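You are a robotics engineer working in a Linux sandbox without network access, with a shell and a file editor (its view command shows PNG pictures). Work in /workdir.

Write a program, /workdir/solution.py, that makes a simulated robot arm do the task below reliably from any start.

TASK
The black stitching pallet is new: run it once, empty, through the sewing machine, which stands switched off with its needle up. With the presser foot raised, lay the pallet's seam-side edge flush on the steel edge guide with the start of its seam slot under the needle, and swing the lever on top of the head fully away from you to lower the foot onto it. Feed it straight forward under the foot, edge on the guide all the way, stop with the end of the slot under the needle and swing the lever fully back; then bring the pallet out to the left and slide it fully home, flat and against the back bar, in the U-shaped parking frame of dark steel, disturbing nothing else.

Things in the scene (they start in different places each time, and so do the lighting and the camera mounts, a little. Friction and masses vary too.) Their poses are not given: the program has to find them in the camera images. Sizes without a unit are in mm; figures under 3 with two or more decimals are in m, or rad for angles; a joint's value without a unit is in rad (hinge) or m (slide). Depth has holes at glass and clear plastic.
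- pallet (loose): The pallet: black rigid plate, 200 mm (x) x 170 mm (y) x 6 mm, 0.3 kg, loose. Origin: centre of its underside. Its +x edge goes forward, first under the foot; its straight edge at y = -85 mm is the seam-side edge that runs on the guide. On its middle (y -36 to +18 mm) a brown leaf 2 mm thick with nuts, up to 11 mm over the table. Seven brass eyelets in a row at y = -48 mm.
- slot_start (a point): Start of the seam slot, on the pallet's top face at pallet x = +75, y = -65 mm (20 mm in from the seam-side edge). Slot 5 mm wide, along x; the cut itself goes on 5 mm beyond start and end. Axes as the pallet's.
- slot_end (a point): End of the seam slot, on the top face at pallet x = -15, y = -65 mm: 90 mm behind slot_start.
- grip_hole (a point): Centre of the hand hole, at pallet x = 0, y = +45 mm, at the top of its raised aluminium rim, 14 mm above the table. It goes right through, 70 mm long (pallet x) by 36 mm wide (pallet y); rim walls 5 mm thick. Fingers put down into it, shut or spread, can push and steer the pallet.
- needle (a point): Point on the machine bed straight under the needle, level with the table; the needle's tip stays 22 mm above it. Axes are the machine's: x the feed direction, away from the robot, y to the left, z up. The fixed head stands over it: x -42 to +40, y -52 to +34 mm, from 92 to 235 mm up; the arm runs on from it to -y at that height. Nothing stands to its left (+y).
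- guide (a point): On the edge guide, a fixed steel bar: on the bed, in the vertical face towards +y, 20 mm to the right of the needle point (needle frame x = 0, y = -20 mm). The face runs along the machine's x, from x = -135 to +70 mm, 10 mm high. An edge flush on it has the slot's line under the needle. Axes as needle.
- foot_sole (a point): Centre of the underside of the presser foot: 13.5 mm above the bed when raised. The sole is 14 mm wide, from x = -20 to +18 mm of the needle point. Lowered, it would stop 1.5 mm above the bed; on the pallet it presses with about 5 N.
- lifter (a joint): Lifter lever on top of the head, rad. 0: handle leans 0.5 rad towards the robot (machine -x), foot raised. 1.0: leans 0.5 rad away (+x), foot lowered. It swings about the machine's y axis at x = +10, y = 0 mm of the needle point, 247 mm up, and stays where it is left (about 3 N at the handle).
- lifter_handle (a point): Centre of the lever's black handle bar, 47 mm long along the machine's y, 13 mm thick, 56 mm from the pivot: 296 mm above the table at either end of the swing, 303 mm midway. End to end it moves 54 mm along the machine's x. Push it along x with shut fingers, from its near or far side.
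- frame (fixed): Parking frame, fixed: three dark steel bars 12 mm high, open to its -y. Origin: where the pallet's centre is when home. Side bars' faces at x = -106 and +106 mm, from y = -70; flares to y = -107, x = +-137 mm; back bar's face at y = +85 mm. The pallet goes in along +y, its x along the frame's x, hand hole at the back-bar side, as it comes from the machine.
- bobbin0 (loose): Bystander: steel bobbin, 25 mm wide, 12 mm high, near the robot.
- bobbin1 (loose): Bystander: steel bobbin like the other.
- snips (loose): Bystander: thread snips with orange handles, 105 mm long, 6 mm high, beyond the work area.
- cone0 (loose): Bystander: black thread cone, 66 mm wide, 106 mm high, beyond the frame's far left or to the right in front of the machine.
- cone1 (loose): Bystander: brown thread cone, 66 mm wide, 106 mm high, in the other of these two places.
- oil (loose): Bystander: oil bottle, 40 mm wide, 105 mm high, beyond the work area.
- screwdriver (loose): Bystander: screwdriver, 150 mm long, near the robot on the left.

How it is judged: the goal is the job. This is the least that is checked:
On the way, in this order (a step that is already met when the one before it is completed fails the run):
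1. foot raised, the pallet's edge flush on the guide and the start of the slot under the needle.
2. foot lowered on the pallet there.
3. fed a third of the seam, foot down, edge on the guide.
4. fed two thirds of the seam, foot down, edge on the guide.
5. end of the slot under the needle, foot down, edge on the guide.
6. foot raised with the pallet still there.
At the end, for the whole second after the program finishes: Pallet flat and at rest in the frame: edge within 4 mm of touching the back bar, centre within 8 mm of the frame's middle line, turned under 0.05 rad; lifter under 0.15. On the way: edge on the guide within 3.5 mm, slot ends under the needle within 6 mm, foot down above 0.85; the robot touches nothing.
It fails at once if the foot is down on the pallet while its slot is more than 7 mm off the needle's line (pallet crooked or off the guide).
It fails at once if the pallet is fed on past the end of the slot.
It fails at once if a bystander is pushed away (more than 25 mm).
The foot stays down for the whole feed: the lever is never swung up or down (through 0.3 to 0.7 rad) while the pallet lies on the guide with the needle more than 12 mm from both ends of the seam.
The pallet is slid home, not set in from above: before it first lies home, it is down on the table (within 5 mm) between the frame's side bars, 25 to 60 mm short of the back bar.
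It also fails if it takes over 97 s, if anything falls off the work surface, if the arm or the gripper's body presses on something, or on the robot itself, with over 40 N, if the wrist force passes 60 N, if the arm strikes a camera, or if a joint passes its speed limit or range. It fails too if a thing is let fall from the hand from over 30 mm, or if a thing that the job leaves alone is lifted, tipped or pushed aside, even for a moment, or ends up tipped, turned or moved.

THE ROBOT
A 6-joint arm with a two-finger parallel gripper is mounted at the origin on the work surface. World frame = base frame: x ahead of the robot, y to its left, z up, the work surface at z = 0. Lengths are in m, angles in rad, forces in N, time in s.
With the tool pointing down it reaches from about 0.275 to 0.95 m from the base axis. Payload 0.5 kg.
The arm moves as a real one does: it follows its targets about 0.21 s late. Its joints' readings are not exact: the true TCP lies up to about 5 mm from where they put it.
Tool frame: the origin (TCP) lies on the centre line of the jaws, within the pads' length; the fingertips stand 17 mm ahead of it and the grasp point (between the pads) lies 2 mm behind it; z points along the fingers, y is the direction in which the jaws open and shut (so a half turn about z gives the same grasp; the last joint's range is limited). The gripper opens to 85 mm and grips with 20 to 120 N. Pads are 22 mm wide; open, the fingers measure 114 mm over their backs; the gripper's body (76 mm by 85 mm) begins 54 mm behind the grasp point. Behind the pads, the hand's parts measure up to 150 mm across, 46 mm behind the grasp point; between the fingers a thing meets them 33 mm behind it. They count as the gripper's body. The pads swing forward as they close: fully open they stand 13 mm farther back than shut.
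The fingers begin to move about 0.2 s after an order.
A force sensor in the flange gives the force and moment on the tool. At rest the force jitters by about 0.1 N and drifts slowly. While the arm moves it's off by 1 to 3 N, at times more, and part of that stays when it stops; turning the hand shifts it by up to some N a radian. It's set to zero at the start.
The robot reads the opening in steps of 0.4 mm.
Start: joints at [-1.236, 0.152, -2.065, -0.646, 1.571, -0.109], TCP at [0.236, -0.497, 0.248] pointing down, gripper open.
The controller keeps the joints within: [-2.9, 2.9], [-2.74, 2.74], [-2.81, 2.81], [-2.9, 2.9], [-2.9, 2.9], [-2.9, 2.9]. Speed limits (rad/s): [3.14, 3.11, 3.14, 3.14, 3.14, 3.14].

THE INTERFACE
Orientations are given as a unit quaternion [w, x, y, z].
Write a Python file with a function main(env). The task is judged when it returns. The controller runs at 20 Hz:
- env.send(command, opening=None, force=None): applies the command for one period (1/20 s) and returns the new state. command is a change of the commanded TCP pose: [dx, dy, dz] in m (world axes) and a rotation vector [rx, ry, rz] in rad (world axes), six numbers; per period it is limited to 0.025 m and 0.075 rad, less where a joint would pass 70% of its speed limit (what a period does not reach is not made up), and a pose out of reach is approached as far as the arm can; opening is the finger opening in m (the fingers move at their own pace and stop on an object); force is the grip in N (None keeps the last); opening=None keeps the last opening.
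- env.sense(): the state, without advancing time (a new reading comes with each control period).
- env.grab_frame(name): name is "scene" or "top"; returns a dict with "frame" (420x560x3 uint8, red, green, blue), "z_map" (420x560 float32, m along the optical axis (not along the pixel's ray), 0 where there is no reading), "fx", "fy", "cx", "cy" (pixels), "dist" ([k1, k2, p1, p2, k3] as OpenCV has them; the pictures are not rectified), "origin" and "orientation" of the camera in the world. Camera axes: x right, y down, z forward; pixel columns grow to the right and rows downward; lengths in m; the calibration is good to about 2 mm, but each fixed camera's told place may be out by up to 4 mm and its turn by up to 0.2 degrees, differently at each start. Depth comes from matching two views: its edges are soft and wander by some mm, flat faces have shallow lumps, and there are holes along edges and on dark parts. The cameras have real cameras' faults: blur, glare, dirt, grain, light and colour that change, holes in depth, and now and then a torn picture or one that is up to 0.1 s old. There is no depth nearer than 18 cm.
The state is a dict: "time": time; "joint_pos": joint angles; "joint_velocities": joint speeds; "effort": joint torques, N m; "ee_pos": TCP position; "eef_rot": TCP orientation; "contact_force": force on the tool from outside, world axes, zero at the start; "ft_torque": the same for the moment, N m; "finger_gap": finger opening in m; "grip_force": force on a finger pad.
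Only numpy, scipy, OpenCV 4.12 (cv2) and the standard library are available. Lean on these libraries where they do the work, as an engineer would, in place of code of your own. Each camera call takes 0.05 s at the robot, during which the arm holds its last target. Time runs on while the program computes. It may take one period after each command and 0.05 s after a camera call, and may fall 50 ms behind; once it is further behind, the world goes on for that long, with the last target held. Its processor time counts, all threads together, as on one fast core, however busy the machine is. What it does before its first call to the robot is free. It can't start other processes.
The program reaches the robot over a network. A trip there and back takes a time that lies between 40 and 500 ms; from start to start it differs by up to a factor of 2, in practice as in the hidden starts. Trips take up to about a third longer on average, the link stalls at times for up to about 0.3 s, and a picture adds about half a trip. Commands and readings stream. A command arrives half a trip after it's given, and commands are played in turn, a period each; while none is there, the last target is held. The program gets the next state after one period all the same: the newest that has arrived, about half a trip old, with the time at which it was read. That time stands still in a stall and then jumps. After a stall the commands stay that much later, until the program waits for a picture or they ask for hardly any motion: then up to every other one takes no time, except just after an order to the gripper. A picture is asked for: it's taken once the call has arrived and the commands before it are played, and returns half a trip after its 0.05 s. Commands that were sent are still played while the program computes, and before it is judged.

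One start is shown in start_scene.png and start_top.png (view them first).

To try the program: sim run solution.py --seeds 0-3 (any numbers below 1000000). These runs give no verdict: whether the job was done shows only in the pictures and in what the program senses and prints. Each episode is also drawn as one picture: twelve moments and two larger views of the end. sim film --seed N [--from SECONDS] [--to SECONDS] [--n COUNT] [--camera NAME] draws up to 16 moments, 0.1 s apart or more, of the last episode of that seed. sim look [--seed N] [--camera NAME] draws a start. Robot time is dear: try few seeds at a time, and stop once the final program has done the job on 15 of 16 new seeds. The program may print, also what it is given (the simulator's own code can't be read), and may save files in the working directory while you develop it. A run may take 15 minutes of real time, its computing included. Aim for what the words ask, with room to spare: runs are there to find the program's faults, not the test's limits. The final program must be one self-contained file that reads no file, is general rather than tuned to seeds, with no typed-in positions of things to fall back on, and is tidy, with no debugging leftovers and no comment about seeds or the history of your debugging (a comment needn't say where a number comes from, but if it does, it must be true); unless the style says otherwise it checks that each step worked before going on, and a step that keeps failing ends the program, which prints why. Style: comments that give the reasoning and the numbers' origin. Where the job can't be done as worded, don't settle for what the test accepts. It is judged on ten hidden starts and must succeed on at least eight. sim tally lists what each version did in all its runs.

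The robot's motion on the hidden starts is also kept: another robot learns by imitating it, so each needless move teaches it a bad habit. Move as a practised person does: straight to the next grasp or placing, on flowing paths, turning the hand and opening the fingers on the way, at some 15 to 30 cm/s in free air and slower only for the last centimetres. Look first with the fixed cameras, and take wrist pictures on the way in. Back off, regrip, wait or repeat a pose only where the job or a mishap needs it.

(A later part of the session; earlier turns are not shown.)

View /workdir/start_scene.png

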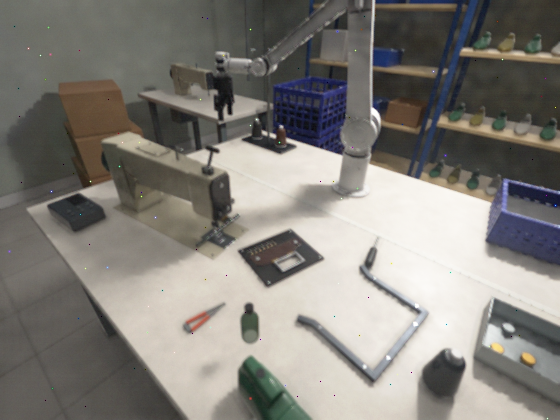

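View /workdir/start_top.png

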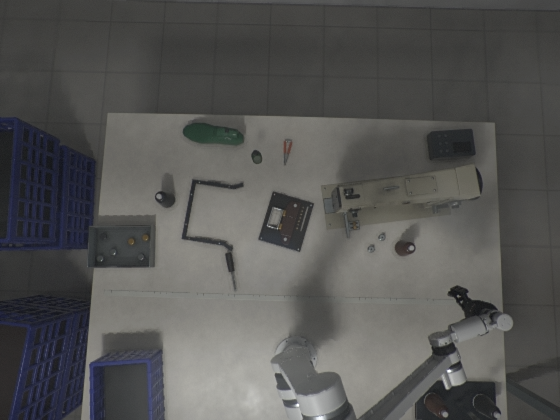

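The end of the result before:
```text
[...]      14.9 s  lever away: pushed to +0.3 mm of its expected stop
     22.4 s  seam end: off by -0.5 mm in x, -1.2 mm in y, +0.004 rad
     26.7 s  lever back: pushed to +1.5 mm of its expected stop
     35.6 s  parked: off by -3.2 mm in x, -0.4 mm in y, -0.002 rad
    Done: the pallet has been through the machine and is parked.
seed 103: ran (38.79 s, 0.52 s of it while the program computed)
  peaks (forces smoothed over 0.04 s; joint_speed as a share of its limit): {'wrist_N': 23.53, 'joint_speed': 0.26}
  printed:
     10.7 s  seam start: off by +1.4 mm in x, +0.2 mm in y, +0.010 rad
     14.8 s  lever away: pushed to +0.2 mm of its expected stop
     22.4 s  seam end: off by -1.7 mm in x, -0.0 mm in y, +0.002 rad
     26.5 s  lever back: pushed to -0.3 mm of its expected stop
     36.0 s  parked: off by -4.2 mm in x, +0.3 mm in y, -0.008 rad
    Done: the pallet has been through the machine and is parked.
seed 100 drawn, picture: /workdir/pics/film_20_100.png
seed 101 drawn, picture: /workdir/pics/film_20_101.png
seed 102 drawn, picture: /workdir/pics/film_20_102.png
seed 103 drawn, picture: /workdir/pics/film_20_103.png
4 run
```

```bash
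cd /workdir; cat solution.py wrap.py > dev.py; sim run dev.py --seeds 100-101 | tee out.txt | grep -v "^seed.*drawn"; python3 evl.py $(grep saved out.txt | awk '{print $2}') | grep -v feed
cat > v12.py <<'E'
from edge import *
import pickle,sys,solution as S,glob
np.set_printoptions(precision=1,suppress=True,linewidth=200)
for p in sorted(glob.glob("data/r_*")):
    log,pics,ev,m,fr,o=pickle.load(open(p,'rb'))
    class E:
        def grab_frame(s,n): return s.f
    e=E(); e.f=pics[0][2]; c=S.Camera(e); fx=S.placed(S.GUIDE,m)+S.placed(S.FRAME,fr); print(p)
    for n,s,f in [p for p in pics[3:] if p[0]=="scene" and p[1]["ee_pos"][2]<.025 and p[1]["ee_pos"][1]<.2]:
        e.f=f; P=c.look(); j=Rotation.from_quat(s["eef_rot"],scalar_first=True).apply([0,-1,0]); h=np.r_[s["ee_pos"],np.arctan2(j[1],j[0])]
        q=c.fit(P,S.PALLET,np.r_[h[:2]-S.turn(h[3])@S.HOLE,h[3]],fx); qc=edgefit(View([f]),q)
        H=lambda q:S.to_local(np.r_[q[:2],h[3]],h[:2])*1000
        M=lambda q:np.r_[S.to_local(m,q[:2]),q[2]-m[2]]*1000
        print("  %.1f hold x: depth %.1f colour %.1f circle %.1f"%(s["time"],H(q)[0],H(qc)[0],-c.hand_offset(P,h)[0]*1000),M(q),M(qc))
E
python3 v12.py
```

View /workdir/pics/film_20_103.png

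```text
seed 100: ran (40.81 s, 0.66 s of it while the program computed)
  peaks (forces smoothed over 0.04 s; joint_speed as a share of its limit): {'wrist_N': 25.52, 'joint_speed': 0.24}
  printed:
      0.8 s  pallet [0.5298 0.04   0.26  ] machine [ 0.6193 -0.168  -0.1416] frame [ 0.5525  0.3323 -0.0616]   hold [ 0. 45.]
     11.0 s  seam start: off by -1.1 mm in x, +0.6 mm in y, -0.018 rad   hold [ 0.6 43.6]
     15.4 s  lever away: pushed to +2.3 mm of its expected stop   hold [ 0.6 43.6]
     23.5 s  seam end: off by -1.7 mm in x, -0.2 mm in y, -0.000 rad   hold [ 1.  40.4]
     27.8 s  lever back: pushed to -0.2 mm of its expected stop   hold [ 1.  40.4]
     37.3 s  parked: off by -1.2 mm in x, -0.1 mm in y, -0.010 rad   hold [ 1.7 40.8]
    Done: the pallet has been through the machine and is parked.
    saved 61932
seed 101: ran (44.18 s, 0.73 s of it while the program computed)
  peaks (forces smoothed over 0.04 s; joint_speed as a share of its limit): {'wrist_N': 23.58, 'joint_speed': 0.26}
  printed:
      0.8 s  pallet [ 0.4971  0.0504 -0.0845] machine [ 0.6291 -0.1789  0.0403] frame [0.5711 0.3344 0.0553]   hold [ 0. 45.]
     11.2 s  seam start: off by +3.3 mm in x, -0.7 mm in y, -0.003 rad   hold [-4.2 45.4]
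     14.2 s  seam start: off by +2.2 mm in x, -0.0 mm in y, -0.006 rad   hold [-4.5 44.9]
     15.9 s  seam start: off by -1.3 mm in x, -0.6 mm in y, -0.001 rad   hold [-4.4 45.2]
     19.7 s  lever away: pushed to -1.7 mm of its expected stop   hold [-4.4 45.2]
     27.5 s  seam end: off by -0.7 mm in x, -1.6 mm in y, -0.019 rad   hold [-2.3 37.3]
     31.9 s  lever back: pushed to +0.9 mm of its expected stop   hold [-2.3 37.3]
     41.0 s  parked: off by -2.0 mm in x, -0.5 mm in y, +0.002 rad   hold [-0.1 39.1]
    Done: the pallet has been through the machine and is parked.
    saved 62908
2 run
61932
   lever away depth [  0.3   0.3 -13. ] scene colour [ -1.    0.6 -10.7] top colour [-0.   4.1 -8.7] handle 1
   lever back depth [-2.4  0.3 -6.4] scene colour [-1.1 -0.5 -3.2] top colour [-2.8  0.4  3.3] handle -1
   end depth [-0.9 -0.1 -4.6] scene colour [ 0.8  0.4 -5.8] top colour [59.5 11.9 -9. ] handle -1
62908
   lever away depth [-1.9 -0.4 -6.4] scene colour [-2.3  1.5 -8.3] top colour [ -2.1   4.7 -15.4] handle 1
   lever back depth [ -0.5  -1.5 -19.5] scene colour [ -0.6   1.5 -22.8] top colour [  0.3   3.1 -26.5] handle -1
   end depth [-1.6 -0.4 -2.8] scene colour [ 4604.8 -4632.     -3.7] top colour [-13.2  11.6  -2.2] handle -1
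data/r_57525.pkl
  8.2 hold x: depth -0.0 colour 0.6 circle 1.6 [ -82.7  223.6 -249. ] [ -83.1  224.5 -244.4]
  10.4 hold x: depth -2.0 colour -1.4 circle -1.4 [-72.4  65.    8.5] [-73.   65.5   5.4]
  19.4 hold x: depth -1.1 colour -0.3 circle -1.5 [-71.4  65.9  -6.3] [-72.2  66.3 -12.3]
  21.9 hold x: depth 0.2 colour -0.1 circle 0.3 [ 13.5  63.9 -23.6] [13.7 65.2 -3.1]
  31.0 hold x: depth -1.3 colour -0.9 circle -0.2 [ 14.   64.8 -14.3] [13.6 64.9 -3.5]
data/r_60016.pkl
  8.8 hold x: depth -0.2 colour 0.0 circle -0.4 [ -75.1  197.7 -216.9] [ -75.1  198.8 -212.1]
  11.2 hold x: depth -1.7 colour -0.5 circle -0.1 [-73.   64.5  20.2] [-74.2  65.2  -5.9]
  20.6 hold x: depth -0.8 colour 0.1 circle -1.1 [-72.9  66.3 -15.4] [-73.9  65.7 -15.7]
  23.4 hold x: depth 0.3 colour 0.6 circle -1.1 [14.2 64.2 -8.6] [13.9 64.3 -5.8]
  33.1 hold x: depth -0.8 colour -0.4 circle -0.5 [ 14.1  64.4 -11.3] [13.7 64.6 -5.6]
data/r_60750.pkl
  8.8 hold x: depth -0.0 colour -0.5 circle 0.7 [-119.8  218.6  281.3] [-119.5  219.1  286.2]
  11.5 hold x: depth -0.4 colour -0.2 circle 0.0 [-74.1  64.5   2.2] [-74.2  65.2  -1.6]
  20.9 hold x: depth -0.3 colour -0.4 circle -0.1 [-73.9  65.4   2.6] [-73.9  64.7   2. ]
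  23.7 hold x: depth 1.2 colour 1.0 circle -1.7 [ 12.3  65.1 -15. ] [12.5 64.6 -7.7]
  24.6 hold x: depth 2.0 colour 1.2 circle -1.4 [14.3 65.4 -7.3] [15.  64.7 -4.9]
  34.8 hold x: depth -0.0 colour 0.2 circle -0.8 [14.5 65.8 -2.6] [14.3 65.  -1.4]
data/r_60986.pkl
  8.5 hold x: depth 1.1 colour 1.5 circle 2.8 [-143.7  193.2   79.8] [-144.2  194.3   67.6]
  10.9 hold x: depth 2.0 colour 1.9 circle 2.3 [-75.5  66.9   6.8] [-75.4  65.6  -5.6]
  20.1 hold x: depth 1.9 colour 1.7 circle 2.3 [-76.4  66.4  -7.1] [-76.2  65.5  -2.4]
  22.8 hold x: depth 2.1 colour 2.4 circle 1.3 [14.4 65.9  1.7] [14.1 65.  -4.2]
  32.9 hold x: depth 1.0 colour 1.7 circle 1.7 [ 15.3  65.6 -14.2] [14.6 65.1 -4. ]
data/r_61932.pkl
  8.6 hold x: depth -1.1 colour -1.7 circle -1.1 [-116.8  193.8  395.4] [-116.4  194.4  386.5]
  11.0 hold x: depth 0.6 colour 0.7 circle -0.1 [-76.1  65.7 -19.7] [-76.2  65.5  -6.2]
  20.8 hold x: depth -0.4 colour 0.4 circle -0.2 [-76.2  64.7  -8.4] [-77.   64.8  -6.9]
  23.5 hold x: depth 1.2 colour 0.7 circle -1.0 [13.1 64.6 -6.3] [13.6 64.7  3.7]
  32.9 hold x: depth -0.4 colour -0.5 circle -0.8 [13.4 64.7  1.7] [13.5 65.8  7.6]
data/r_62827.pkl
  11.8 hold x: depth -1.2 colour -0.7 circle -0.0 [-139.9  188.   -80.4] [-140.3  189.4  -85.6]
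  14.1 hold x: depth -1.7 colour -1.5 circle -0.9 [-74.1  64.8  -0.9] [-74.4  64.3   1.1]
  25.9 hold x: depth -0.9 colour -1.5 circle -0.7 [-74.7  64.6   1.4] [-74.1  64.7  -1.3]
  26.2 hold x: depth -0.3 colour -1.4 circle -2.0 [-75.3  64.6 -18.3] [-74.2  64.5  -1.9]
  26.4 hold x: depth -1.5 colour -1.5 circle -1.4 [-74.1  64.7  -0.6] [-74.2  64.6  -1.3]
  26.6 hold x: depth -0.8 colour -1.4 circle -1.5 [-74.8  64.3 -14.7] [-74.3  64.8  -2.3]
  29.2 hold x: depth -0.2 colour -0.4 circle -1.4 [14.2 64.  -6.2] [14.4 64.2 -2.1]
  39.0 hold x: depth -0.5 colour -1.2 circle -1.3 [13.6 64.2 -5.5] [14.3 64.5 -0.4]
data/r_62859.pkl
  10.8 hold x: depth -0.8 colour -1.1 circle 0.6 [-139.6  186.7  -83.1] [-139.2  189.   -92.2]
  13.1 hold x: depth -1.4 colour -1.3 circle -1.1 [-73.6  64.7 -19.7] [-73.7  64.6  -1.7]
  22.1 hold x: depth -0.8 colour -1.4 circle -1.5 [-73.2  65.  -19.7] [-72.6  64.8  -4.7]
  24.7 hold x: depth 0.2 colour -0.4 circle -1.9 [13.2 63.7  8.6] [13.9 64.  -2.2]
  34.3 hold x: depth -1.6 colour -1.0 circle -1.4 [14.5 63.6  2.3] [13.9 64.2 -3.4]
data/r_62908.pkl
  8.6 hold x: depth -1.1 colour -2.7 circle -1.2 [-121.3  234.7 -131.1] [-119.6  235.3 -133.5]
  11.2 hold x: depth -4.4 colour -1.5 circle -3.5 [-71.6  64.2  -6.1] [-74.4  65.2 -22.5]
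  14.2 hold x: depth -4.7 colour -2.0 circle -3.0 [-72.6  64.9  -5.6] [-75.3  65.4 -16.3]
  15.8 hold x: depth -4.2 colour -2.1 circle -3.2 [-76.5  64.4  -0.4] [-78.6  65.3 -27.4]
  24.9 hold x: depth -3.8 colour 0.4 circle -3.4 [-73.9  67.  -29.6] [-78.   66.9 -42.5]
  27.5 hold x: depth -2.3 colour -2.3 circle -4.4 [ 14.4  63.3 -21.9] [ 14.3  66.5 -25. ]
  36.9 hold x: depth -3.2 colour -2.8 circle -3.9 [ 14.1  62.9 -15.7] [ 13.7  66.4 -21.4]
```

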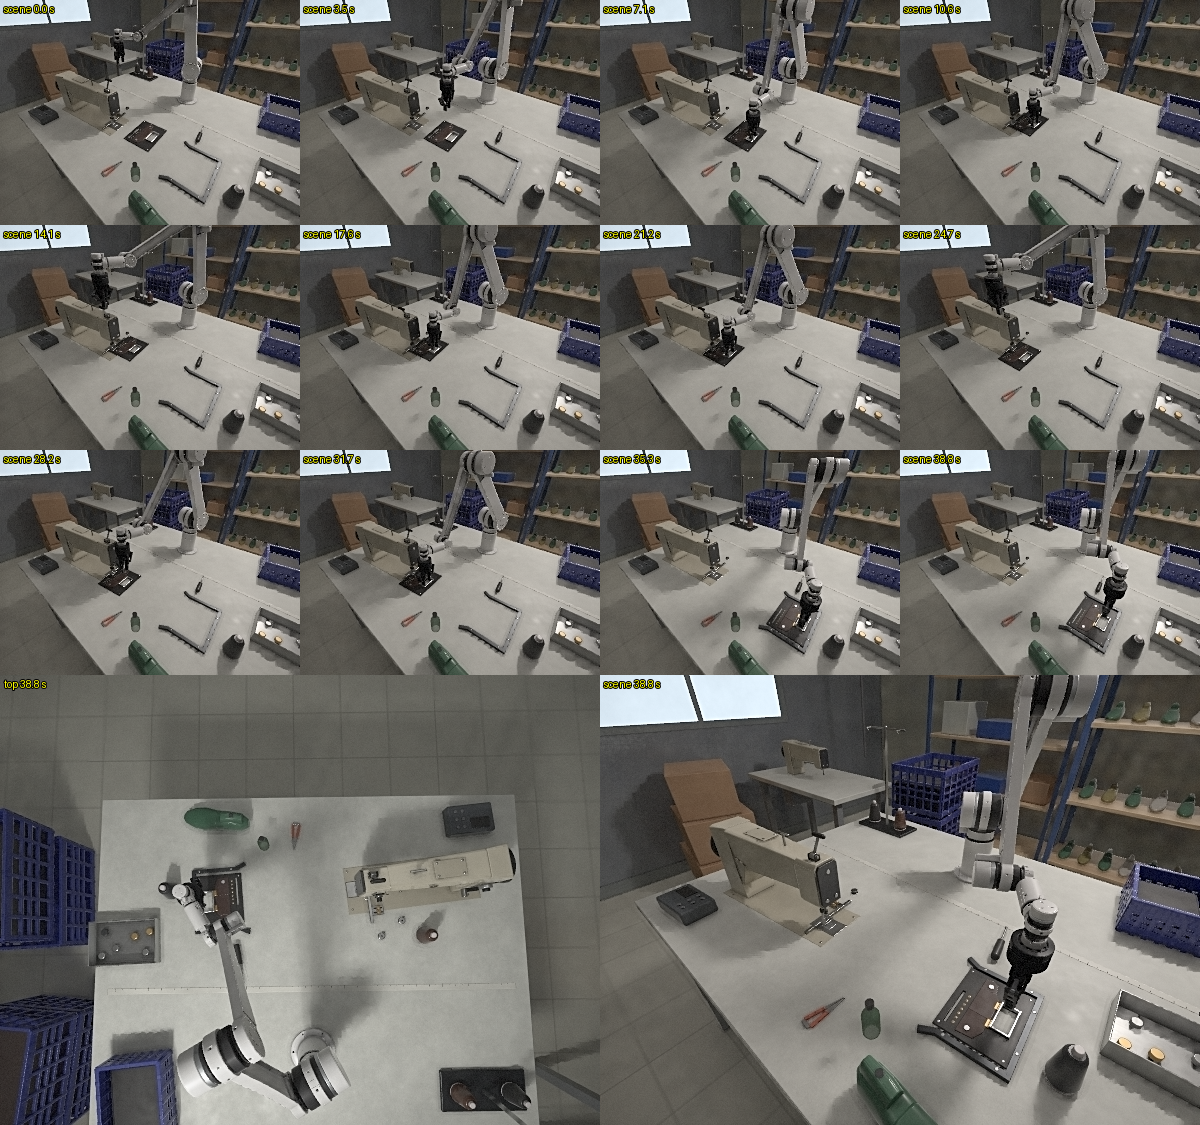

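```bash
cd /workdir; python3 evl.py 62908 61932 62859 | grep -v "colour"; python3 lg.py 62908 3 10 16.3; python3 lg.py 62908 2 23.6 25.4; cat > v13.py <<'E'
from per import *
import pickle,solution as S,sys
rows=[]
for name in sys.argv[1:]:
    log,pics,ev,m,fr,o=pickle.load(open(f"data/r_{name}.pkl",'rb')); row=[]
    for t,i in ev[:3]:
      for k in (1,):
        w=View([pics[i+k][2]])
        X,Y=np.meshgrid(np.arange(.14,-.2,-.0005),np.arange(.18,-.08,-.0005),indexing='ij')
        uv=w.proj(np.dstack([np.dstack([X,Y])@rot2(m[2]).T+m[:2],0*X+.004])).astype(np.float32)
        im=cv2.remap(w.rgb[...,::-1].copy(),uv[...,0],uv[...,1],cv2.INTER_CUBIC); im=np.clip(im*230/np.percentile(im,90),0,255).astype(np.uint8)
        for y in(.15,-.02): im[::4,round((.18-y)*2000)]=(0,0,255)
        for x in((.025,-.175) if "away" in t else (.115,-.085) if "back" in t else (0,)): im[round((.14-x)*2000),::4]=(0,0,255)
        row.append(im)
    rows.append(np.hstack(row))
cv2.imwrite("pics/r.png",np.vstack(rows))
E
python3 v13.py 62908 60750
```

View /workdir/pics/r.png

```text
62908
      feed [-77.6 104.2  16.6] [ 0.1  0.2 -0.1] Tz -0.00 yaw -0.000
      feed [-70.5 102.6  16.1] [-10.8   8.2  10.8] Tz -0.14 yaw 0.015
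      feed [-51.5 101.7  16.1] [-10.8   6.6   9.9] Tz -0.15 yaw 0.021
      feed [-31.6 101.4  16.1] [-8.3  5.3  5.9] Tz -0.14 yaw 0.021
      feed [-11.7 101.1  16.1] [-7.   5.   3.5] Tz -0.25 yaw 0.020
      feed [  7.2 100.7  16.1] [-5.   3.6  2.7] Tz -0.29 yaw 0.019
      feed [ 11.4 100.6  16.1] [-6.5  3.   3.7] Tz -0.30 yaw 0.019
61932
      feed [-76.6 105.3  16.8] [ 0.3  0.2 -0. ] Tz -0.00 yaw -0.000
      feed [-70.2 105.2  16.2] [-15.1   3.9  12.3] Tz -1.14 yaw 0.008
      feed [-51.3 105.3  16.1] [-15.3   5.7  13.9] Tz -1.37 yaw 0.013
      feed [-31.3 105.3  16.1] [-14.4   5.    8.7] Tz -1.40 yaw 0.015
      feed [-12.4 105.3  16.2] [-12.4   4.8   7.3] Tz -1.29 yaw 0.016
      feed [  6.4 105.2  16.1] [-12.1   4.8   5.7] Tz -1.18 yaw 0.016
      feed [ 13.6 105.2  16.1] [-11.8   4.3   5.4] Tz -1.16 yaw 0.017
62859
      feed [-74.  106.   16.4] [ 0.   1.5 -0. ] Tz 0.02 yaw 0.000
      feed [-65.6 104.8  16. ] [-4.5  1.3  1.9] Tz -0.27 yaw 0.014
      feed [-47.2 104.5  15.9] [-11.4   8.7  10.8] Tz -0.36 yaw 0.016
      feed [-29.1 104.3  15.9] [-11.    9.8   9.6] Tz -0.47 yaw 0.016
      feed [ -9.6 104.2  15.9] [-9.1  9.   7.1] Tz -0.47 yaw 0.016
      feed [  9.6 104.1  15.9] [-8.2  8.8  4.1] Tz -0.52 yaw 0.016
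      feed [ 12.9 104.   15.9] [-8.1  8.7  3. ] Tz -0.54 yaw 0.016
10.02 [-80.1 155.3  19.8] [  3.9 -42.3  -3.2] [ 1.3  1.  -2.2] -1.0 44.0 21.0
10.17 [-76.3 132.9  19.7] [  0.  -19.8  -3.1] [ 1.2 -0.5 -2.3] -1.0 44.0 21.0
10.30 [-75.7 120.1  18.5] [-0.5 -7.  -1.9] [ 1.3  0.7 -1.8] -1.2 44.0 21.1
10.46 [-76.1 114.6  17. ] [-0.2 -3.  -0.4] [ 1.2  0.6 -1.4] -1.3 44.0 21.1
10.62 [-76.1 113.1  16.5] [-0.2 -3.8  0.2] [ 1.3  1.8 -2.6] -1.4 44.0 21.1
10.76 [-76.  111.5  16.2] [-0.2 -4.4  0.4] [ 1.8  1.4 -2. ] -1.5 44.0 21.1
10.92 [-76.1 109.8  16. ] [-0.2 -5.   0.6] [-0.1  6.7  2.1] -1.6 44.0 21.3
11.31 [-76.1 109.7  16. ] [-1.   2.5  0.7] [-1.  12.5  5.3] -1.6 44.0 21.6
11.47 [-76.  109.7  16. ] [-3.1  7.6  0.7] [-1.2 11.5  5.6] -1.6 44.0 21.6
11.61 [-76.  109.9  16. ] [-3.2  3.7  0.7] [0.2 1.7 0.3] -1.5 44.0 21.4
11.77 [-76.5 111.3  16. ] [-2.7  0.1  0.6] [ 1.7 -0.3  1.5] -1.5 44.0 21.3
11.92 [-76.9 111.5  16. ] [-2.3 -2.4  0.7] [ 3.7 -0.1  5. ] -1.6 44.0 21.5
12.07 [-77.1 111.5  15.9] [-2.1 -4.6  0.7] [3.1 0.3 7. ] -1.5 44.0 21.6
12.22 [-77.1 111.4  15.9] [-2.1 -6.8  0.8] [1.4 4.8 9. ] -1.4 44.0 21.8
12.37 [-77.4 110.1  15.9] [-1.8 -5.5  0.8] [2.7 4.9 8.8] -1.3 44.0 21.8
12.51 [-77.4 109.9  15.9] [-1.8 -6.8  0.8] [1.9 9.7 9.5] -1.2 44.0 21.9
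12.66 [-77.3 109.8  15.9] [-1.9 -6.7  0.8] [ 1.8 12.6 10.1] -1.0 44.0 22.0
12.80 [-77.3 109.8  15.9] [-1.9 -6.7  0.9] [ 2.4 14.4 10.8] -0.8 44.0 22.1
12.97 [-77.4 109.8  15.8] [-1.8 -6.7  0.9] [ 2.3 14.4 11.6] -0.7 44.0 22.1
13.12 [-77.4 109.8  15.9] [-1.8 -6.7  0.9] [ 3.7 14.3  9.6] -0.5 44.0 22.0
13.27 [-77.4 109.8  15.9] [-1.8 -6.7  0.8] [ 6.2 13.9  7. ] -0.3 44.0 21.8
13.42 [-77.4 109.8  15.9] [-1.8 -6.7  0.8] [ 7.3 13.4  4.9] -0.2 44.0 21.7
13.57 [-77.5 109.8  15.9] [-1.7 -6.7  0.7] [ 7.4 13.1  4.1] -0.1 44.0 21.7
13.72 [-77.6 109.8  16. ] [-1.6 -6.7  0.7] [ 7.  13.3  3. ] -0.0 44.0 21.6
13.87 [-77.6 109.8  16. ] [-1.6 -6.7  0.7] [ 7.2 13.3  2.9] -0.0 44.0 21.6
14.28 [-77.7 109.9  16. ] [-1.6 -6.   0.7] [ 7.4 13.3  2.5] -0.0 44.0 21.6
14.42 [-77.7 109.9  16. ] [-1.7  1.3  0.7] [ 7.4 13.4  2.4] -0.0 44.0 21.6
14.57 [-77.7 109.9  16. ] [-1.8  6.9  0.7] [ 6.6 11.7  0.1] -0.0 44.0 21.5
14.72 [-78.9 110.9  16. ] [-0.6  3.   0.7] [ 0.7 -1.1  1.8] -0.0 44.0 21.5
14.87 [-80.  113.6  16.1] [ 0.5 -1.9  0.6] [ 1.8  0.2 -0.1] -0.1 44.0 21.4
15.03 [-80.1 113.7  16.3] [ 0.6 -4.3  0.3] [ 1.7  0.2 -1.3] -0.1 44.0 21.3
15.18 [-80.1 113.5  16.5] [ 0.6 -6.4  0.2] [ 1.2  0.5 -1.3] -0.2 44.0 21.3
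15.32 [-80.5 111.2  16.5] [ 1.  -5.5  0.2] [ 1.3  1.1 -1.8] -0.3 44.0 21.3
15.47 [-80.9 109.8  16.3] [ 1.3 -6.3  0.3] [ 3.3  8.3 -1.1] -0.4 44.0 21.3
15.62 [-80.9 109.7  16.2] [1.3 0.  0.4] [ 3.  13.5 -0.2] -0.5 44.0 21.4
16.03 [-80.8 109.7  16.2] [-0.  -0.1 -0. ] [ 2.6 10.4  0.1] 0.0 44.0 21.4
16.18 [-80.8 109.7  16.2] [-0.  -0.1 -0. ] [ 3.1 10.3  0.3] 0.0 44.0 21.4
23.61 [-78.5 104.5  22.9] [ 0.9  0.1 -3.2] [1.5 0.6 0.3] 0.0 29.9 0.0
23.71 [-78.7 104.6  21.8] [ 1.1  0.  -3.1] [1.5 0.4 0.8] 0.0 29.9 0.0
23.80 [-78.8 104.6  20.9] [ 1.2 -0.  -3.1] [0.6 0.2 0.5] 0.0 29.9 0.0
23.91 [-78.5 104.5  19.9] [ 0.9  0.1 -3.2] [1.1 0.6 0.3] 0.0 29.9 0.0
24.01 [-77.9 104.3  19.2] [ 0.4  0.3 -3. ] [1.4 0.6 0.2] 0.0 29.9 0.0
24.10 [-77.7 104.3  18.4] [ 0.1  0.3 -2.2] [0.8 0.3 0.9] 0.0 29.9 0.0
24.21 [-77.6 104.3  17.5] [ 0.1  0.3 -1.3] [0.6 0.5 0.5] 0.0 29.9 0.0
24.31 [-77.6 104.2  17. ] [ 0.   0.4 -0.8] [1.  0.5 0.7] 0.0 29.9 0.0
24.41 [-77.5 104.2  17. ] [-0.1  0.4 -0.8] [1.2 0.6 0.4] 0.0 29.9 0.0
24.51 [-77.4 104.2  17. ] [-0.1  0.4 -0.8] [1.2 0.7 0.6] 0.0 34.9 0.0
24.61 [-77.6 104.2  16.7] [ 0.   0.4 -0.5] [ 0.8  0.7 -2.2] 0.0 44.4 20.1
24.97 [-77.6 104.2  16.6] [ 0.7  0.1 -0.4] [ 1.  -0.1 -2.6] -0.0 46.7 70.3
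25.07 [-77.6 104.2  16.6] [ 4.  -1.5 -0.4] [ 1.1  0.1 -2.7] -0.1 46.7 70.3
25.18 [-77.6 104.2  16.5] [ 8.4 -2.9 -0.4] [-0.6  0.7 -2.6] -0.2 46.7 70.3
25.27 [-77.  104.   16.2] [12.7 -3.  -0. ] [-5.4  2.4  3.5] -0.3 46.7 71.4
25.38 [-74.1 103.2  16.2] [14.7 -2.1 -0. ] [-5.8  2.9  2.4] -0.4 46.7 71.3
```

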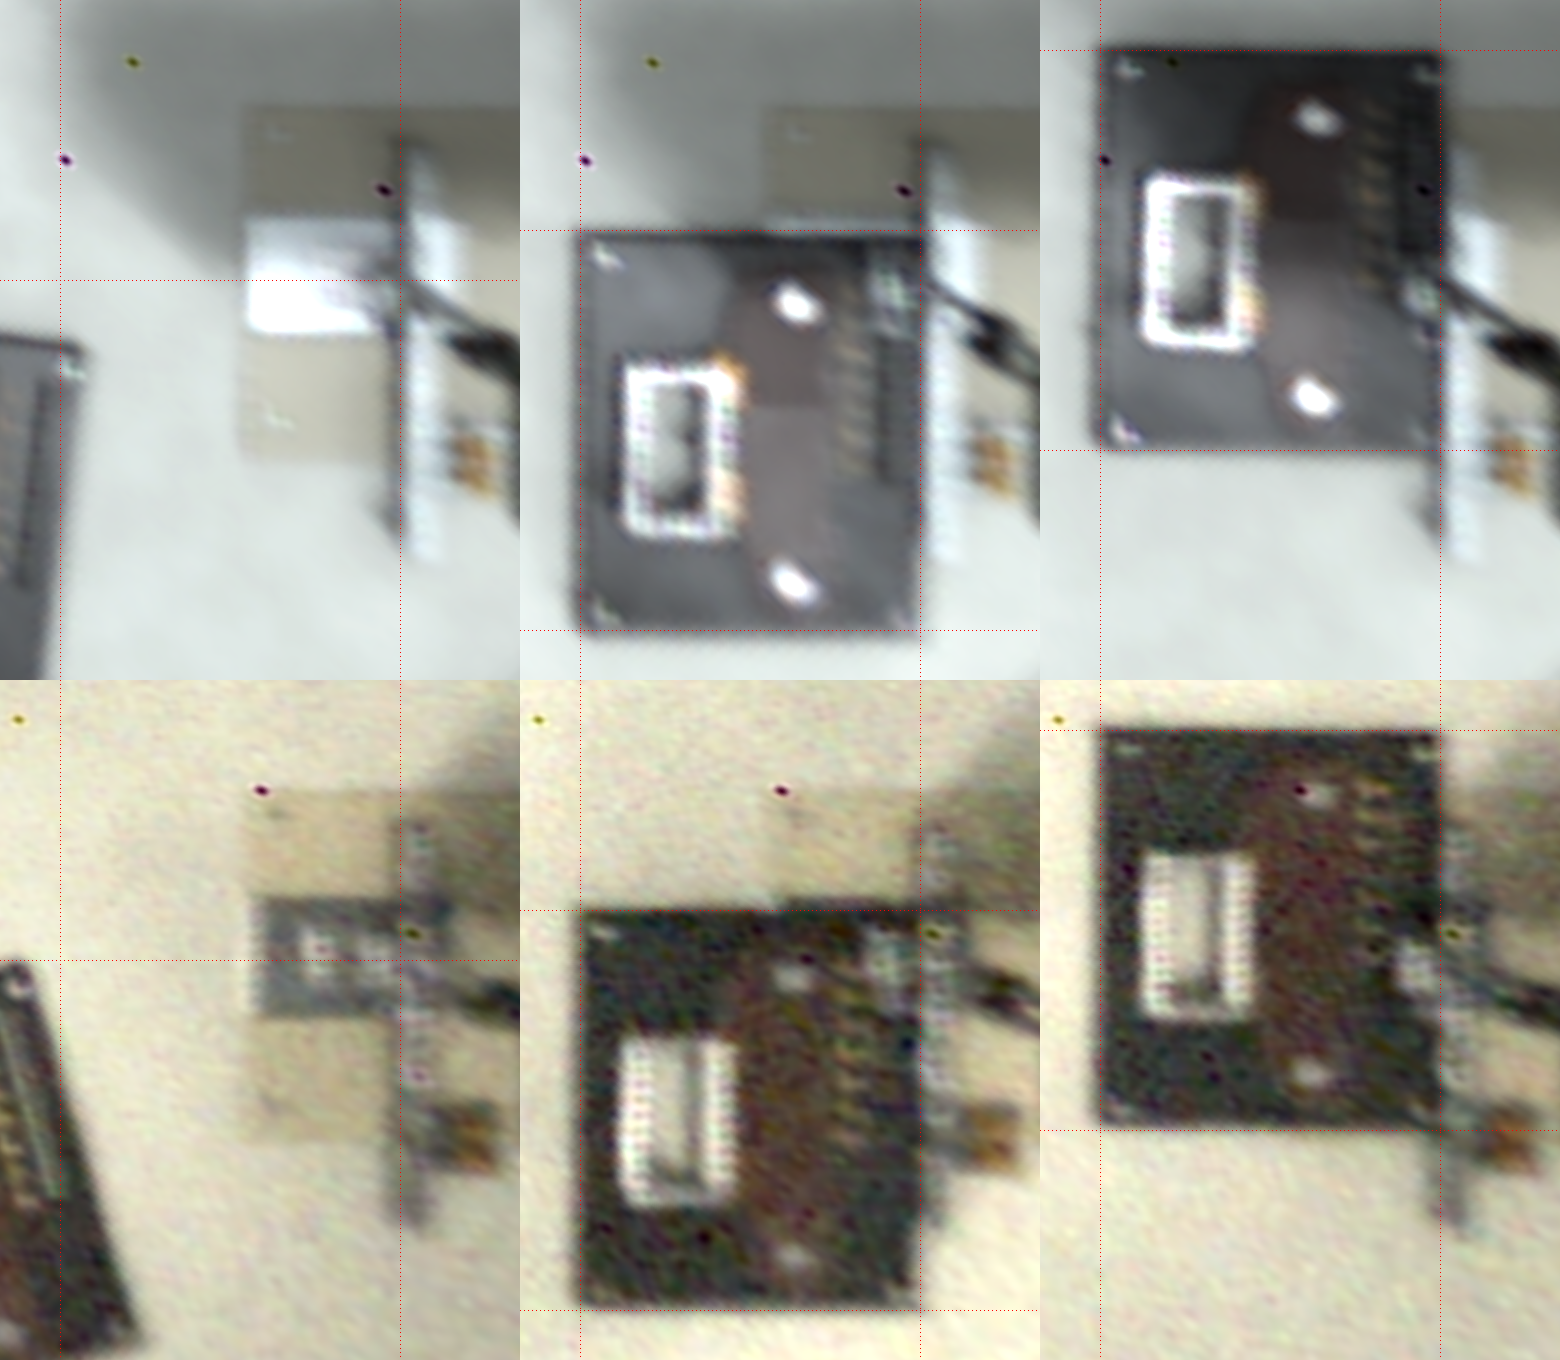

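```bash
cd /workdir; cp solution.py v_prev.py; python3 - <<'E'
s=open("solution.py").read()
def between(a,b,new):
    global s
    assert s.count(a)==1,(a,s.count(a)); i=s.index(a); j=s.index(b,i); s=s[:i]+new+s[j:]
between("        # While the pallet is held: the vertical force","    @property",'''        # While the pallet is held, force feedback adds a small trim to the target.
        self.trim = np.zeros(4)
        self.unloaded = None    # vertical force read just before gripping
        self.braced = None      # during the feed: its direction, and force and torque read before it

''')
between("    def send(self, pose):","        self.env.send(",'''    def _trim_rate(self):
        """How fast to change height and yaw.  The gains are low because the loop has 0.3 s of lag."""
        rate = np.zeros(4)
        if self.unloaded is not None:
            # The arm's height wanders by a few mm, enough to lift the pallet or to grind it in:
            # yield towards 2 N of pressure on the table.
            rate[2] = 0.15 * MM * (self.force[2] - self.unloaded - 2)
        if self.braced is not None:
            # The foot drags on the pallet 110 mm to the side of the hand and would swing the rear of
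            # the edge off the guide.  Turn until the hand carries that torque, and 0.1 N m more.
            forward, force, torque = self.braced
            wanted = 110 * MM * (force - self.force) @ forward + 0.1
            rate[3] = 0.04 * (wanted - (torque - self.state["ft_torque"][2]))
        return rate

    def brace(self, forward):
        self.braced = forward, self.force, self.state["ft_torque"][2]

    def send(self, pose):
        limit = np.array([0, 0, 4 * MM, 0.035])
        trim = np.clip(self.trim + self._trim_rate() * PERIOD, -limit, limit)
        change, self.trim = pose + trim - self.target - self.trim, trim
''')
between("        self.target[2] += self.z_trim","        self.send(self.pose)",'''        self.target, self.trim = self.target + self.trim, np.zeros(4)
        self.unloaded, self.braced, self.opening = None, None, ENTRY_GAP
''')
between("    def lies_at(","        self.see_pallet()\n        error",'''    def lies_at(self, name, pose, centre, push, tolerance):
        """Check with the camera that the pallet's centre is at a point of a frame: along x within a
        tolerance, square, and with no gap to the bar that lies along y (push = +1 or -1)."""
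''')
s=s.replace("return (np.abs(error) < tolerance).all() and abs(skew) < 0.045","return abs(error[0]) < tolerance and -push * error[1] < 3 * MM and abs(skew) < 0.045")
s=s.replace("up to 0.025 rad out","up to 0.03 rad out")
between("            if self.lies_at(name, pose, centre, tolerance)","        raise JobError(f\"cannot bring",'''            if self.lies_at(name, pose, centre, push, tolerance) and touched:
                return
            # Come right off the bar, so that the next touch starts from no force.
            arm.move([(self.holding(pose, centre - (0, push * 8 * MM)), SLIDE_SPEED / 2, 0)])
            arm.settle()
            approach = []
''')
s=s.replace("[(squared, SLIDE_SPEED, 20 * MM)])\n","""[(squared, SLIDE_SPEED, 20 * MM)])
        # The arm's error changes a little from place to place; the lever needs its value here.
        self.offset[0] = -self.hold[0]
""")
between("        # Aiming 1 mm into the guide keeps","        arm.move([(self.holding(self.machine, SEAM_START + lean",'''        # Aiming 1 mm into the guide keeps the edge on it.  Under the foot's drag even the firm grip
        # twists by 0.02 rad or more and the fingers bend back by about 1 mm (measured).  The hand
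        # allows for both from the outset; bracing then trims the twist to the drag that it meets.
        lean, twist, bend = np.array([0, -1 * MM]), np.array([0, 0, 0, 0.025]), np.array([1 * MM, 0])
        arm.brace(axis(self.machine, 1, 0))
''')
s=s.replace("SEAM_END, np.array([2.5, 3]) * MM)","SEAM_END, -1, 2.5 * MM)").replace("+1, np.array([6, 3]) * MM, legs","+1, 6 * MM, legs")
s=s.replace("twists the pallet in that grip, but not in one of 50 N or more (measured).","makes the pallet slip in that grip, but not in one of 50 N or more (measured).")
s=s.replace("true matches score 0.8 to 0.9","true matches score about 0.9")
s=s.replace("scene camera's depth map, which does not change\nwith the lighting.","scene camera's depth map, which hardly changes\nwith the lighting.")
open("solution.py","w").write(s)
E
sed -i 's/a.z_trim/a.trim[2]/' wrap.py; grep -n z_trim solution.py; cat solution.py wrap.py > dev.py; (sim run dev.py --seeds 101; sim run dev.py --seeds 0; sim run dev.py --seeds 2) | tee out.txt | grep -v "^seed.*drawn"; python3 evl.py $(grep saved out.txt | awk '{print $2}') | grep -v "   end"
```

```text
seed 101: ran (43.22 s, 0.64 s of it while the program computed)
  peaks (forces smoothed over 0.04 s; joint_speed as a share of its limit): {'wrist_N': 20.73, 'joint_speed': 0.26}
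  printed:
      0.9 s  pallet [ 0.4971  0.0504 -0.0845] machine [ 0.6291 -0.1789  0.0403] frame [0.5711 0.3344 0.0553]   hold [ 0. 45.]
     11.3 s  seam start: off by +3.0 mm in x, +0.3 mm in y, -0.021 rad   hold [-3.9 44.5]
     12.8 s  seam start: off by +2.7 mm in x, +3.4 mm in y, -0.004 rad   hold [-4.6 45.4]
     14.5 s  seam start: off by -1.4 mm in x, -0.4 mm in y, +0.003 rad   hold [-4.3 45.3]
     18.6 s  lever away: pushed to +1.1 mm of its expected stop   hold [-4.3 45.3]
     26.5 s  seam end: off by -0.9 mm in x, -1.8 mm in y, +0.003 rad   hold [-2.8 40.9]
     30.8 s  lever back: pushed to +0.5 mm of its expected stop   hold [-2.8 40.9]
     40.2 s  parked: off by -3.3 mm in x, +0.3 mm in y, -0.005 rad   hold [-0.  37.7]
    Done: the pallet has been through the machine and is parked.
    saved 62908
1 run
seed 0: ran (42.03 s, 0.59 s of it while the program computed)
  peaks (forces smoothed over 0.04 s; joint_speed as a share of its limit): {'wrist_N': 26.65, 'joint_speed': 0.24}
  printed:
      0.8 s  pallet [0.5208 0.0461 0.139 ] machine [ 0.6076 -0.1877 -0.1502] frame [ 0.5439  0.351  -0.1498]   hold [ 0. 45.]
     11.0 s  seam start: off by +0.5 mm in x, +0.4 mm in y, +0.005 rad   hold [-0.5 44.1]
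     15.1 s  lever away: pushed to +1.0 mm of its expected stop   hold [-0.5 44.1]
     23.1 s  seam end: off by -3.5 mm in x, -0.1 mm in y, -0.018 rad   hold [ 1.9 41.5]
     24.0 s  seam end: off by +0.5 mm in x, +0.5 mm in y, -0.013 rad   hold [ 1.4 40.9]
     28.8 s  lever back: pushed to +0.4 mm of its expected stop   hold [ 1.4 40.9]
     38.8 s  parked: off by +0.6 mm in x, -0.5 mm in y, -0.006 rad   hold [ 1.2 45.6]
    Done: the pallet has been through the machine and is parked.
    saved 60763
1 run
seed 2: ran (39.83 s, 0.47 s of it while the program computed)
  peaks (forces smoothed over 0.04 s; joint_speed as a share of its limit): {'wrist_N': 21.34, 'joint_speed': 0.26}
  printed:
      0.8 s  pallet [ 0.4834  0.0217 -0.0214] machine [ 0.6095 -0.1835 -0.0817] frame [0.563  0.3499 0.1443]   hold [ 0. 45.]
     10.5 s  seam start: off by -0.5 mm in x, +2.2 mm in y, -0.005 rad   hold [ 1.9 44. ]
     14.5 s  lever away: pushed to -0.1 mm of its expected stop   hold [ 1.9 44. ]
     22.4 s  seam end: off by -0.4 mm in x, +0.6 mm in y, -0.012 rad   hold [ 1.4 41.3]
     26.8 s  lever back: pushed to +1.2 mm of its expected stop   hold [ 1.4 41.3]
     36.6 s  parked: off by -2.2 mm in x, +0.2 mm in y, -0.009 rad   hold [ 3.6 43.1]
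    Done: the pallet has been through the machine and is parked.
    saved 60953
1 run
62908
   lever away depth [-2.2  0.3 -8.8] scene colour [-2.1  1.5 -8.6] top colour [ -2.3   0.6 -16.6] handle 1
   lever back depth [-0.4 -1.   2.6] scene colour [-0.5  1.8 -2. ] top colour [-0.8  1.1 -1.7] handle -1
      feed [-80.7 104.5  16.5] [-0.5  0.1  0.1] Tz 0.00 yaw -0.000
      feed [-73.5 104.4  16.1] [-10.4   5.1   9.3] Tz -1.09 yaw 0.013
      feed [-54.4 104.6  16.1] [-9.9  6.5  8.4] Tz -1.25 yaw 0.020
      feed [-34.7 104.5  16.1] [-8.4  4.9  5.5] Tz -1.13 yaw 0.020
      feed [-14.9 104.3  16.1] [-6.7  2.2  2.4] Tz -0.85 yaw 0.019
      feed [  3.6 104.1  16.1] [-5.5  2.7  1.2] Tz -0.73 yaw 0.018
      feed [ 10.6 104.   16. ] [-5.5  1.8  2.1] Tz -0.59 yaw 0.017
60763
   lever away depth [ 0.5  0.9 -5.6] scene colour [ 0.4  0.5 -4.7] top colour [-1.6  0.8 -5.9] handle 1
   lever back depth [2.1 0.7 1.2] scene colour [ 1.2 -0.  -9.8] top colour [-0.3  0.1 -7.3] handle -1
      feed [-74.8 107.4  16.8] [-0.1  0.2  0.2] Tz 0.00 yaw 0.000
      feed [-67.7 107.4  16.4] [-13.1   6.5   9.3] Tz -1.23 yaw 0.012
      feed [-49.7 107.   16.3] [-14.3  11.   12. ] Tz -1.72 yaw 0.013
      feed [-29.4 106.8  16.3] [-12.8  11.3   7.4] Tz -1.53 yaw 0.012
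      feed [-10.2 106.6  16.3] [-10.3   8.9   4.1] Tz -1.32 yaw 0.010
      feed [  5.6 106.5  16.3] [-10.4   7.4   2.5] Tz -1.14 yaw 0.009
      feed [ 13.2 106.4  16.3] [-9.9  7.3  3.2] Tz -0.94 yaw 0.007
      feed [ 14.8 106.4  16.3] [-9.7  6.9  2.8] Tz -0.96 yaw 0.007
      feed [ 16.7 106.4  16.3] [-10.1   7.1   2.9] Tz -0.97 yaw 0.007
      feed [ 16.7 106.4  16.3] [-9.3  7.5  3.1] Tz -0.75 yaw 0.006
60953
   lever away depth [1.1 2.1 7.5] scene colour [ 0.1  1.5 -2.5] top colour [ 1.2  3.6 -3.6] handle 1
   lever back depth [ -0.9   0.7 -14.7] scene colour [ -1.   -0.1 -13.5] top colour [  0.6   3.  -12.5] handle -1
      feed [-73.5 108.7  17. ] [-0.1  0.2 -0.1] Tz 0.00 yaw 0.000
      feed [-66.  108.5  16.4] [-11.3  10.2   9.8] Tz -1.45 yaw 0.014
      feed [-47.8 108.   16.4] [-11.9  12.8  11. ] Tz -1.89 yaw 0.013
      feed [-27.8 107.5  16.4] [-9.2 10.1  5.8] Tz -1.47 yaw 0.006
      feed [ -8.6 107.2  16.4] [-8.7  7.4  2.9] Tz -0.96 yaw 0.002
      feed [ 11.1 107.   16.4] [-6.5  5.5  2.8] Tz -0.79 yaw 0.000
      feed [ 16.1 106.9  16.4] [-7.7  6.7  2.7] Tz -0.78 yaw 0.000
```

```bash
cd /workdir; python3 - <<'E'
s=open("solution.py").read()
def between(a,b,new):
    global s
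    assert s.count(a)==1,(a,s.count(a)); i=s.index(a); j=s.index(b,i); s=s[:i]+new+s[j:]
def rep(a,b):
    global s
    assert s.count(a)==1,(a,s.count(a)); s=s.replace(a,b)
rep('''        limit = np.array([0, 0, 4 * MM, 0.035])
        trim = np.clip(self.trim + self._trim_rate() * PERIOD, -limit, limit)
''','''        # Extra twist only presses the rear of the edge onto the guide, so the trim never takes any away.
        trim = np.clip(self.trim + self._trim_rate() * PERIOD, [0, 0, -4 * MM, 0], [0, 0, 4 * MM, 0.035])
''')
rep("and 0.1 N m more.","and 0.2 N m more."); rep("@ forward + 0.1","@ forward + 0.2")
rep('''forward, self.force, self.state["ft_torque"][2]''','''forward, self.state["contact_force"], self.state["ft_torque"][2]''')
between("    def lies_at(","    def grip(",'''    def confirm(self, name, pose, centre, push, tolerance):
        """Check with the camera that the pallet's centre is at a point of a frame: along x within a
        tolerance, square, and against the bar that lies along y (push = +1 or -1).  If it is not,
        slide it the rest of the way and look again."""
        for attempt in range(TRIES + 1):
            self.see_pallet()
            along, across = centre - to_local(pose, self.pallet[:2])
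            gap, skew = push * across, self.pallet[2] - pose[2]
            self.report(f"{name}: {-along / MM:+.1f} mm along the bar, gap {gap / MM:+.1f} mm, turned {skew:+.3f} rad")
            # With the pallet partly hidden, the gap reads up to 2.6 mm and the turn up to 0.03 rad
            # out (measured).
            if abs(along) < tolerance and -5 * MM < gap < 3 * MM and abs(skew) < 0.045:
                return
            if attempt == TRIES or max(abs(along), abs(gap)) > 15 * MM:
                raise JobError(f"cannot bring the pallet to its place ({name})")
            rest = axis(pose, along, push * max(gap, 0))        # never away from the bar
            self.arm.move([(self.arm.target + np.append(rest, 0), BAR_TOUCH, 0)])
            self.arm.settle()

''')
between("        arm, inward = self.arm, axis(pose, 0, push)","    def lay_on_guide",'''        # The camera places the pallet to about 2 mm; feel for the bar from 4 mm short.
        short = self.holding(pose, centre - (0, push * 4 * MM))
        self.arm.move(approach + [(short, SLIDE_SPEED / 2, 0)], end_speed=BAR_TOUCH)
        self.arm.touch(axis(pose, 0, push), 14 * MM, BAR_TOUCH)
        self.confirm(name, pose, centre, push, tolerance)

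''')
between("        # With much friction the arm stops","    def clearances",'''        arm.settle()
        # With much friction the arm stops a few mm short; the picture tells what is left to feed.
        self.confirm("seam end", self.machine, SEAM_END, -1, 2.5 * MM)

''')
open("solution.py","w").write(s)
E
awk 'length>120' solution.py; cat solution.py wrap.py > dev.py; (sim run dev.py --seeds 101; sim run dev.py --seeds 3-4) | tee out.txt | grep -v "^seed.*drawn"; python3 evl.py $(grep saved out.txt | awk '{print $2}') | grep -v "   end"
```

```text
seed 101: ran (39.77 s, 0.42 s of it while the program computed)
  peaks (forces smoothed over 0.04 s; joint_speed as a share of its limit): {'wrist_N': 20.85, 'joint_speed': 0.26}
  printed:
      0.8 s  pallet [ 0.4971  0.0504 -0.0845] machine [ 0.6291 -0.1789  0.0403] frame [0.5711 0.3344 0.0553]   hold [ 0. 45.]
     11.2 s  seam start: +2.0 mm along the bar, gap +0.2 mm, turned -0.010 rad   hold [-3.5 44.4]
     15.2 s  lever away: pushed to +0.3 mm of its expected stop   hold [-3.5 44.4]
     23.0 s  seam end: -1.2 mm along the bar, gap -1.2 mm, turned -0.012 rad   hold [-2.7 40.4]
     27.2 s  lever back: pushed to +0.6 mm of its expected stop   hold [-2.7 40.4]
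     36.7 s  parked: -3.3 mm along the bar, gap +0.1 mm, turned -0.001 rad   hold [-0.5 38.8]
    Done: the pallet has been through the machine and is parked.
    saved 62908
1 run
seed 3: ran (38.01 s, 0.56 s of it while the program computed)
  peaks (forces smoothed over 0.04 s; joint_speed as a share of its limit): {'wrist_N': 25.67, 'joint_speed': 0.28}
  printed:
      0.6 s  pallet [ 0.4843  0.0338 -0.2179] machine [ 0.5752 -0.1869  0.0348] frame [0.5541 0.3295 0.0106]   hold [ 0. 45.]
     10.0 s  seam start: +2.3 mm along the bar, gap -0.4 mm, turned +0.006 rad   hold [-1.4 45.4]
     14.1 s  lever away: pushed to +0.8 mm of its expected stop   hold [-1.4 45.4]
     21.7 s  seam end: -0.7 mm along the bar, gap +1.4 mm, turned +0.006 rad   hold [-0.7 40.4]
     25.8 s  lever back: pushed to +1.5 mm of its expected stop   hold [-0.7 40.4]
     35.1 s  parked: -4.6 mm along the bar, gap +0.1 mm, turned -0.002 rad   hold [ 3.  42.3]
    Done: the pallet has been through the machine and is parked.
    saved 57517
seed 4: ran (39.66 s, 0.43 s of it while the program computed)
  peaks (forces smoothed over 0.04 s; joint_speed as a share of its limit): {'wrist_N': 21.8, 'joint_speed': 0.27}
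  printed:
      0.7 s  pallet [ 0.5122  0.0322 -0.2203] machine [ 0.6283 -0.172  -0.1306] frame [ 0.5636  0.3415 -0.0066]   hold [ 0. 45.]
     10.6 s  seam start: +0.6 mm along the bar, gap -1.7 mm, turned +0.011 rad   hold [-1.1 44.6]
     14.5 s  lever away: pushed to -0.1 mm of its expected stop   hold [-1.1 44.6]
     22.3 s  seam end: -0.6 mm along the bar, gap -1.5 mm, turned +0.016 rad   hold [ 0.  39.7]
     26.8 s  lever back: pushed to +2.2 mm of its expected stop   hold [ 0.  39.7]
     36.5 s  parked: -1.5 mm along the bar, gap +0.3 mm, turned +0.013 rad   hold [ 0.9 42.4]
    Done: the pallet has been through the machine and is parked.
    saved 62830
2 run
62908
   lever away depth [  2.   -0.4 -18.8] scene colour [ 2.1  1.3 -5.7] top colour [ -0.4   2.  -15.3] handle 1
   lever back depth [ -0.8  -1.1 -10.8] scene colour [-1.   1.7 -2.2] top colour [-3.2  1.6 -1.2] handle -1
      feed [-76.6 104.6  16.4] [-0.4 -0.2  0.1] Tz 0.00 yaw -0.000
      feed [-69.6 104.4  16. ] [-10.9   6.3  10.9] Tz -1.36 yaw 0.015
      feed [-51.6 104.5  15.9] [-11.    7.2  10.3] Tz -1.48 yaw 0.020
      feed [-31.9 104.4  16. ] [-8.   7.   6.5] Tz -1.34 yaw 0.021
      feed [-13.2 104.3  16. ] [-6.9  5.9  3.3] Tz -1.17 yaw 0.021
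      feed [  6.4 104.2  15.9] [-5.8  4.2  2.3] Tz -1.03 yaw 0.022
      feed [ 10.3 104.1  15.9] [-6.4  4.1  2. ] Tz -0.98 yaw 0.022
57517
   lever away depth [ 2.2  1.2 12.7] scene colour [2.3 1.2 4.5] top colour [2.2 3.1 1. ] handle 1
   lever back depth [ 0.7  2.1 10.2] scene colour [-0.2  1.6 10.2] top colour [-1.4  4.3 12.2] handle -1
      feed [-74.2 106.6  16.8] [-0.1  0.   0.3] Tz 0.01 yaw 0.000
      feed [-66.5 106.4  16.3] [-18.1   8.1  19.6] Tz -1.74 yaw 0.013
      feed [-47.9 106.6  16.3] [-18.2   9.4  15.9] Tz -2.00 yaw 0.020
      feed [-28.2 107.   16.3] [-13.6   8.1   8.3] Tz -1.88 yaw 0.024
      feed [ -8.7 107.1  16.4] [-11.    7.3   4.9] Tz -1.65 yaw 0.026
      feed [ 10.  106.9  16.3] [-10.1   7.1   3.2] Tz -1.45 yaw 0.025
      feed [ 12.9 106.8  16.3] [-8.5  5.9  2.9] Tz -1.15 yaw 0.022
62830
   lever away depth [ 1.2 -0.3 -7.4] scene colour [ 1.5 -0.7 -2.6] top colour [-0.9  0.6 -6.4] handle 1
   lever back depth [ 0.1 -1.3 -5.9] scene colour [-0.1 -1.1 -6.4] top colour [-1.8 -2.8 -6.8] handle -1
      feed [-75.2 104.2  17.3] [-0.1  0.1 -0. ] Tz 0.01 yaw 0.000
      feed [-67.8 104.3  16.7] [-12.1   6.2   8.8] Tz -1.31 yaw 0.014
      feed [-50.2 103.9  16.6] [-15.6   9.6  11.6] Tz -1.90 yaw 0.016
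      feed [-29.4 103.2  16.7] [-13.4   7.5   8.7] Tz -1.01 yaw 0.021
      feed [ -9.2 103.1  16.7] [-13.5   8.4   6.4] Tz -1.59 yaw 0.027
      feed [  9.4 103.2  16.7] [-11.6   8.1   5.6] Tz -1.67 yaw 0.030
      feed [ 13.2 103.2  16.7] [-11.2   8.5   4.8] Tz -1.67 yaw 0.031
```

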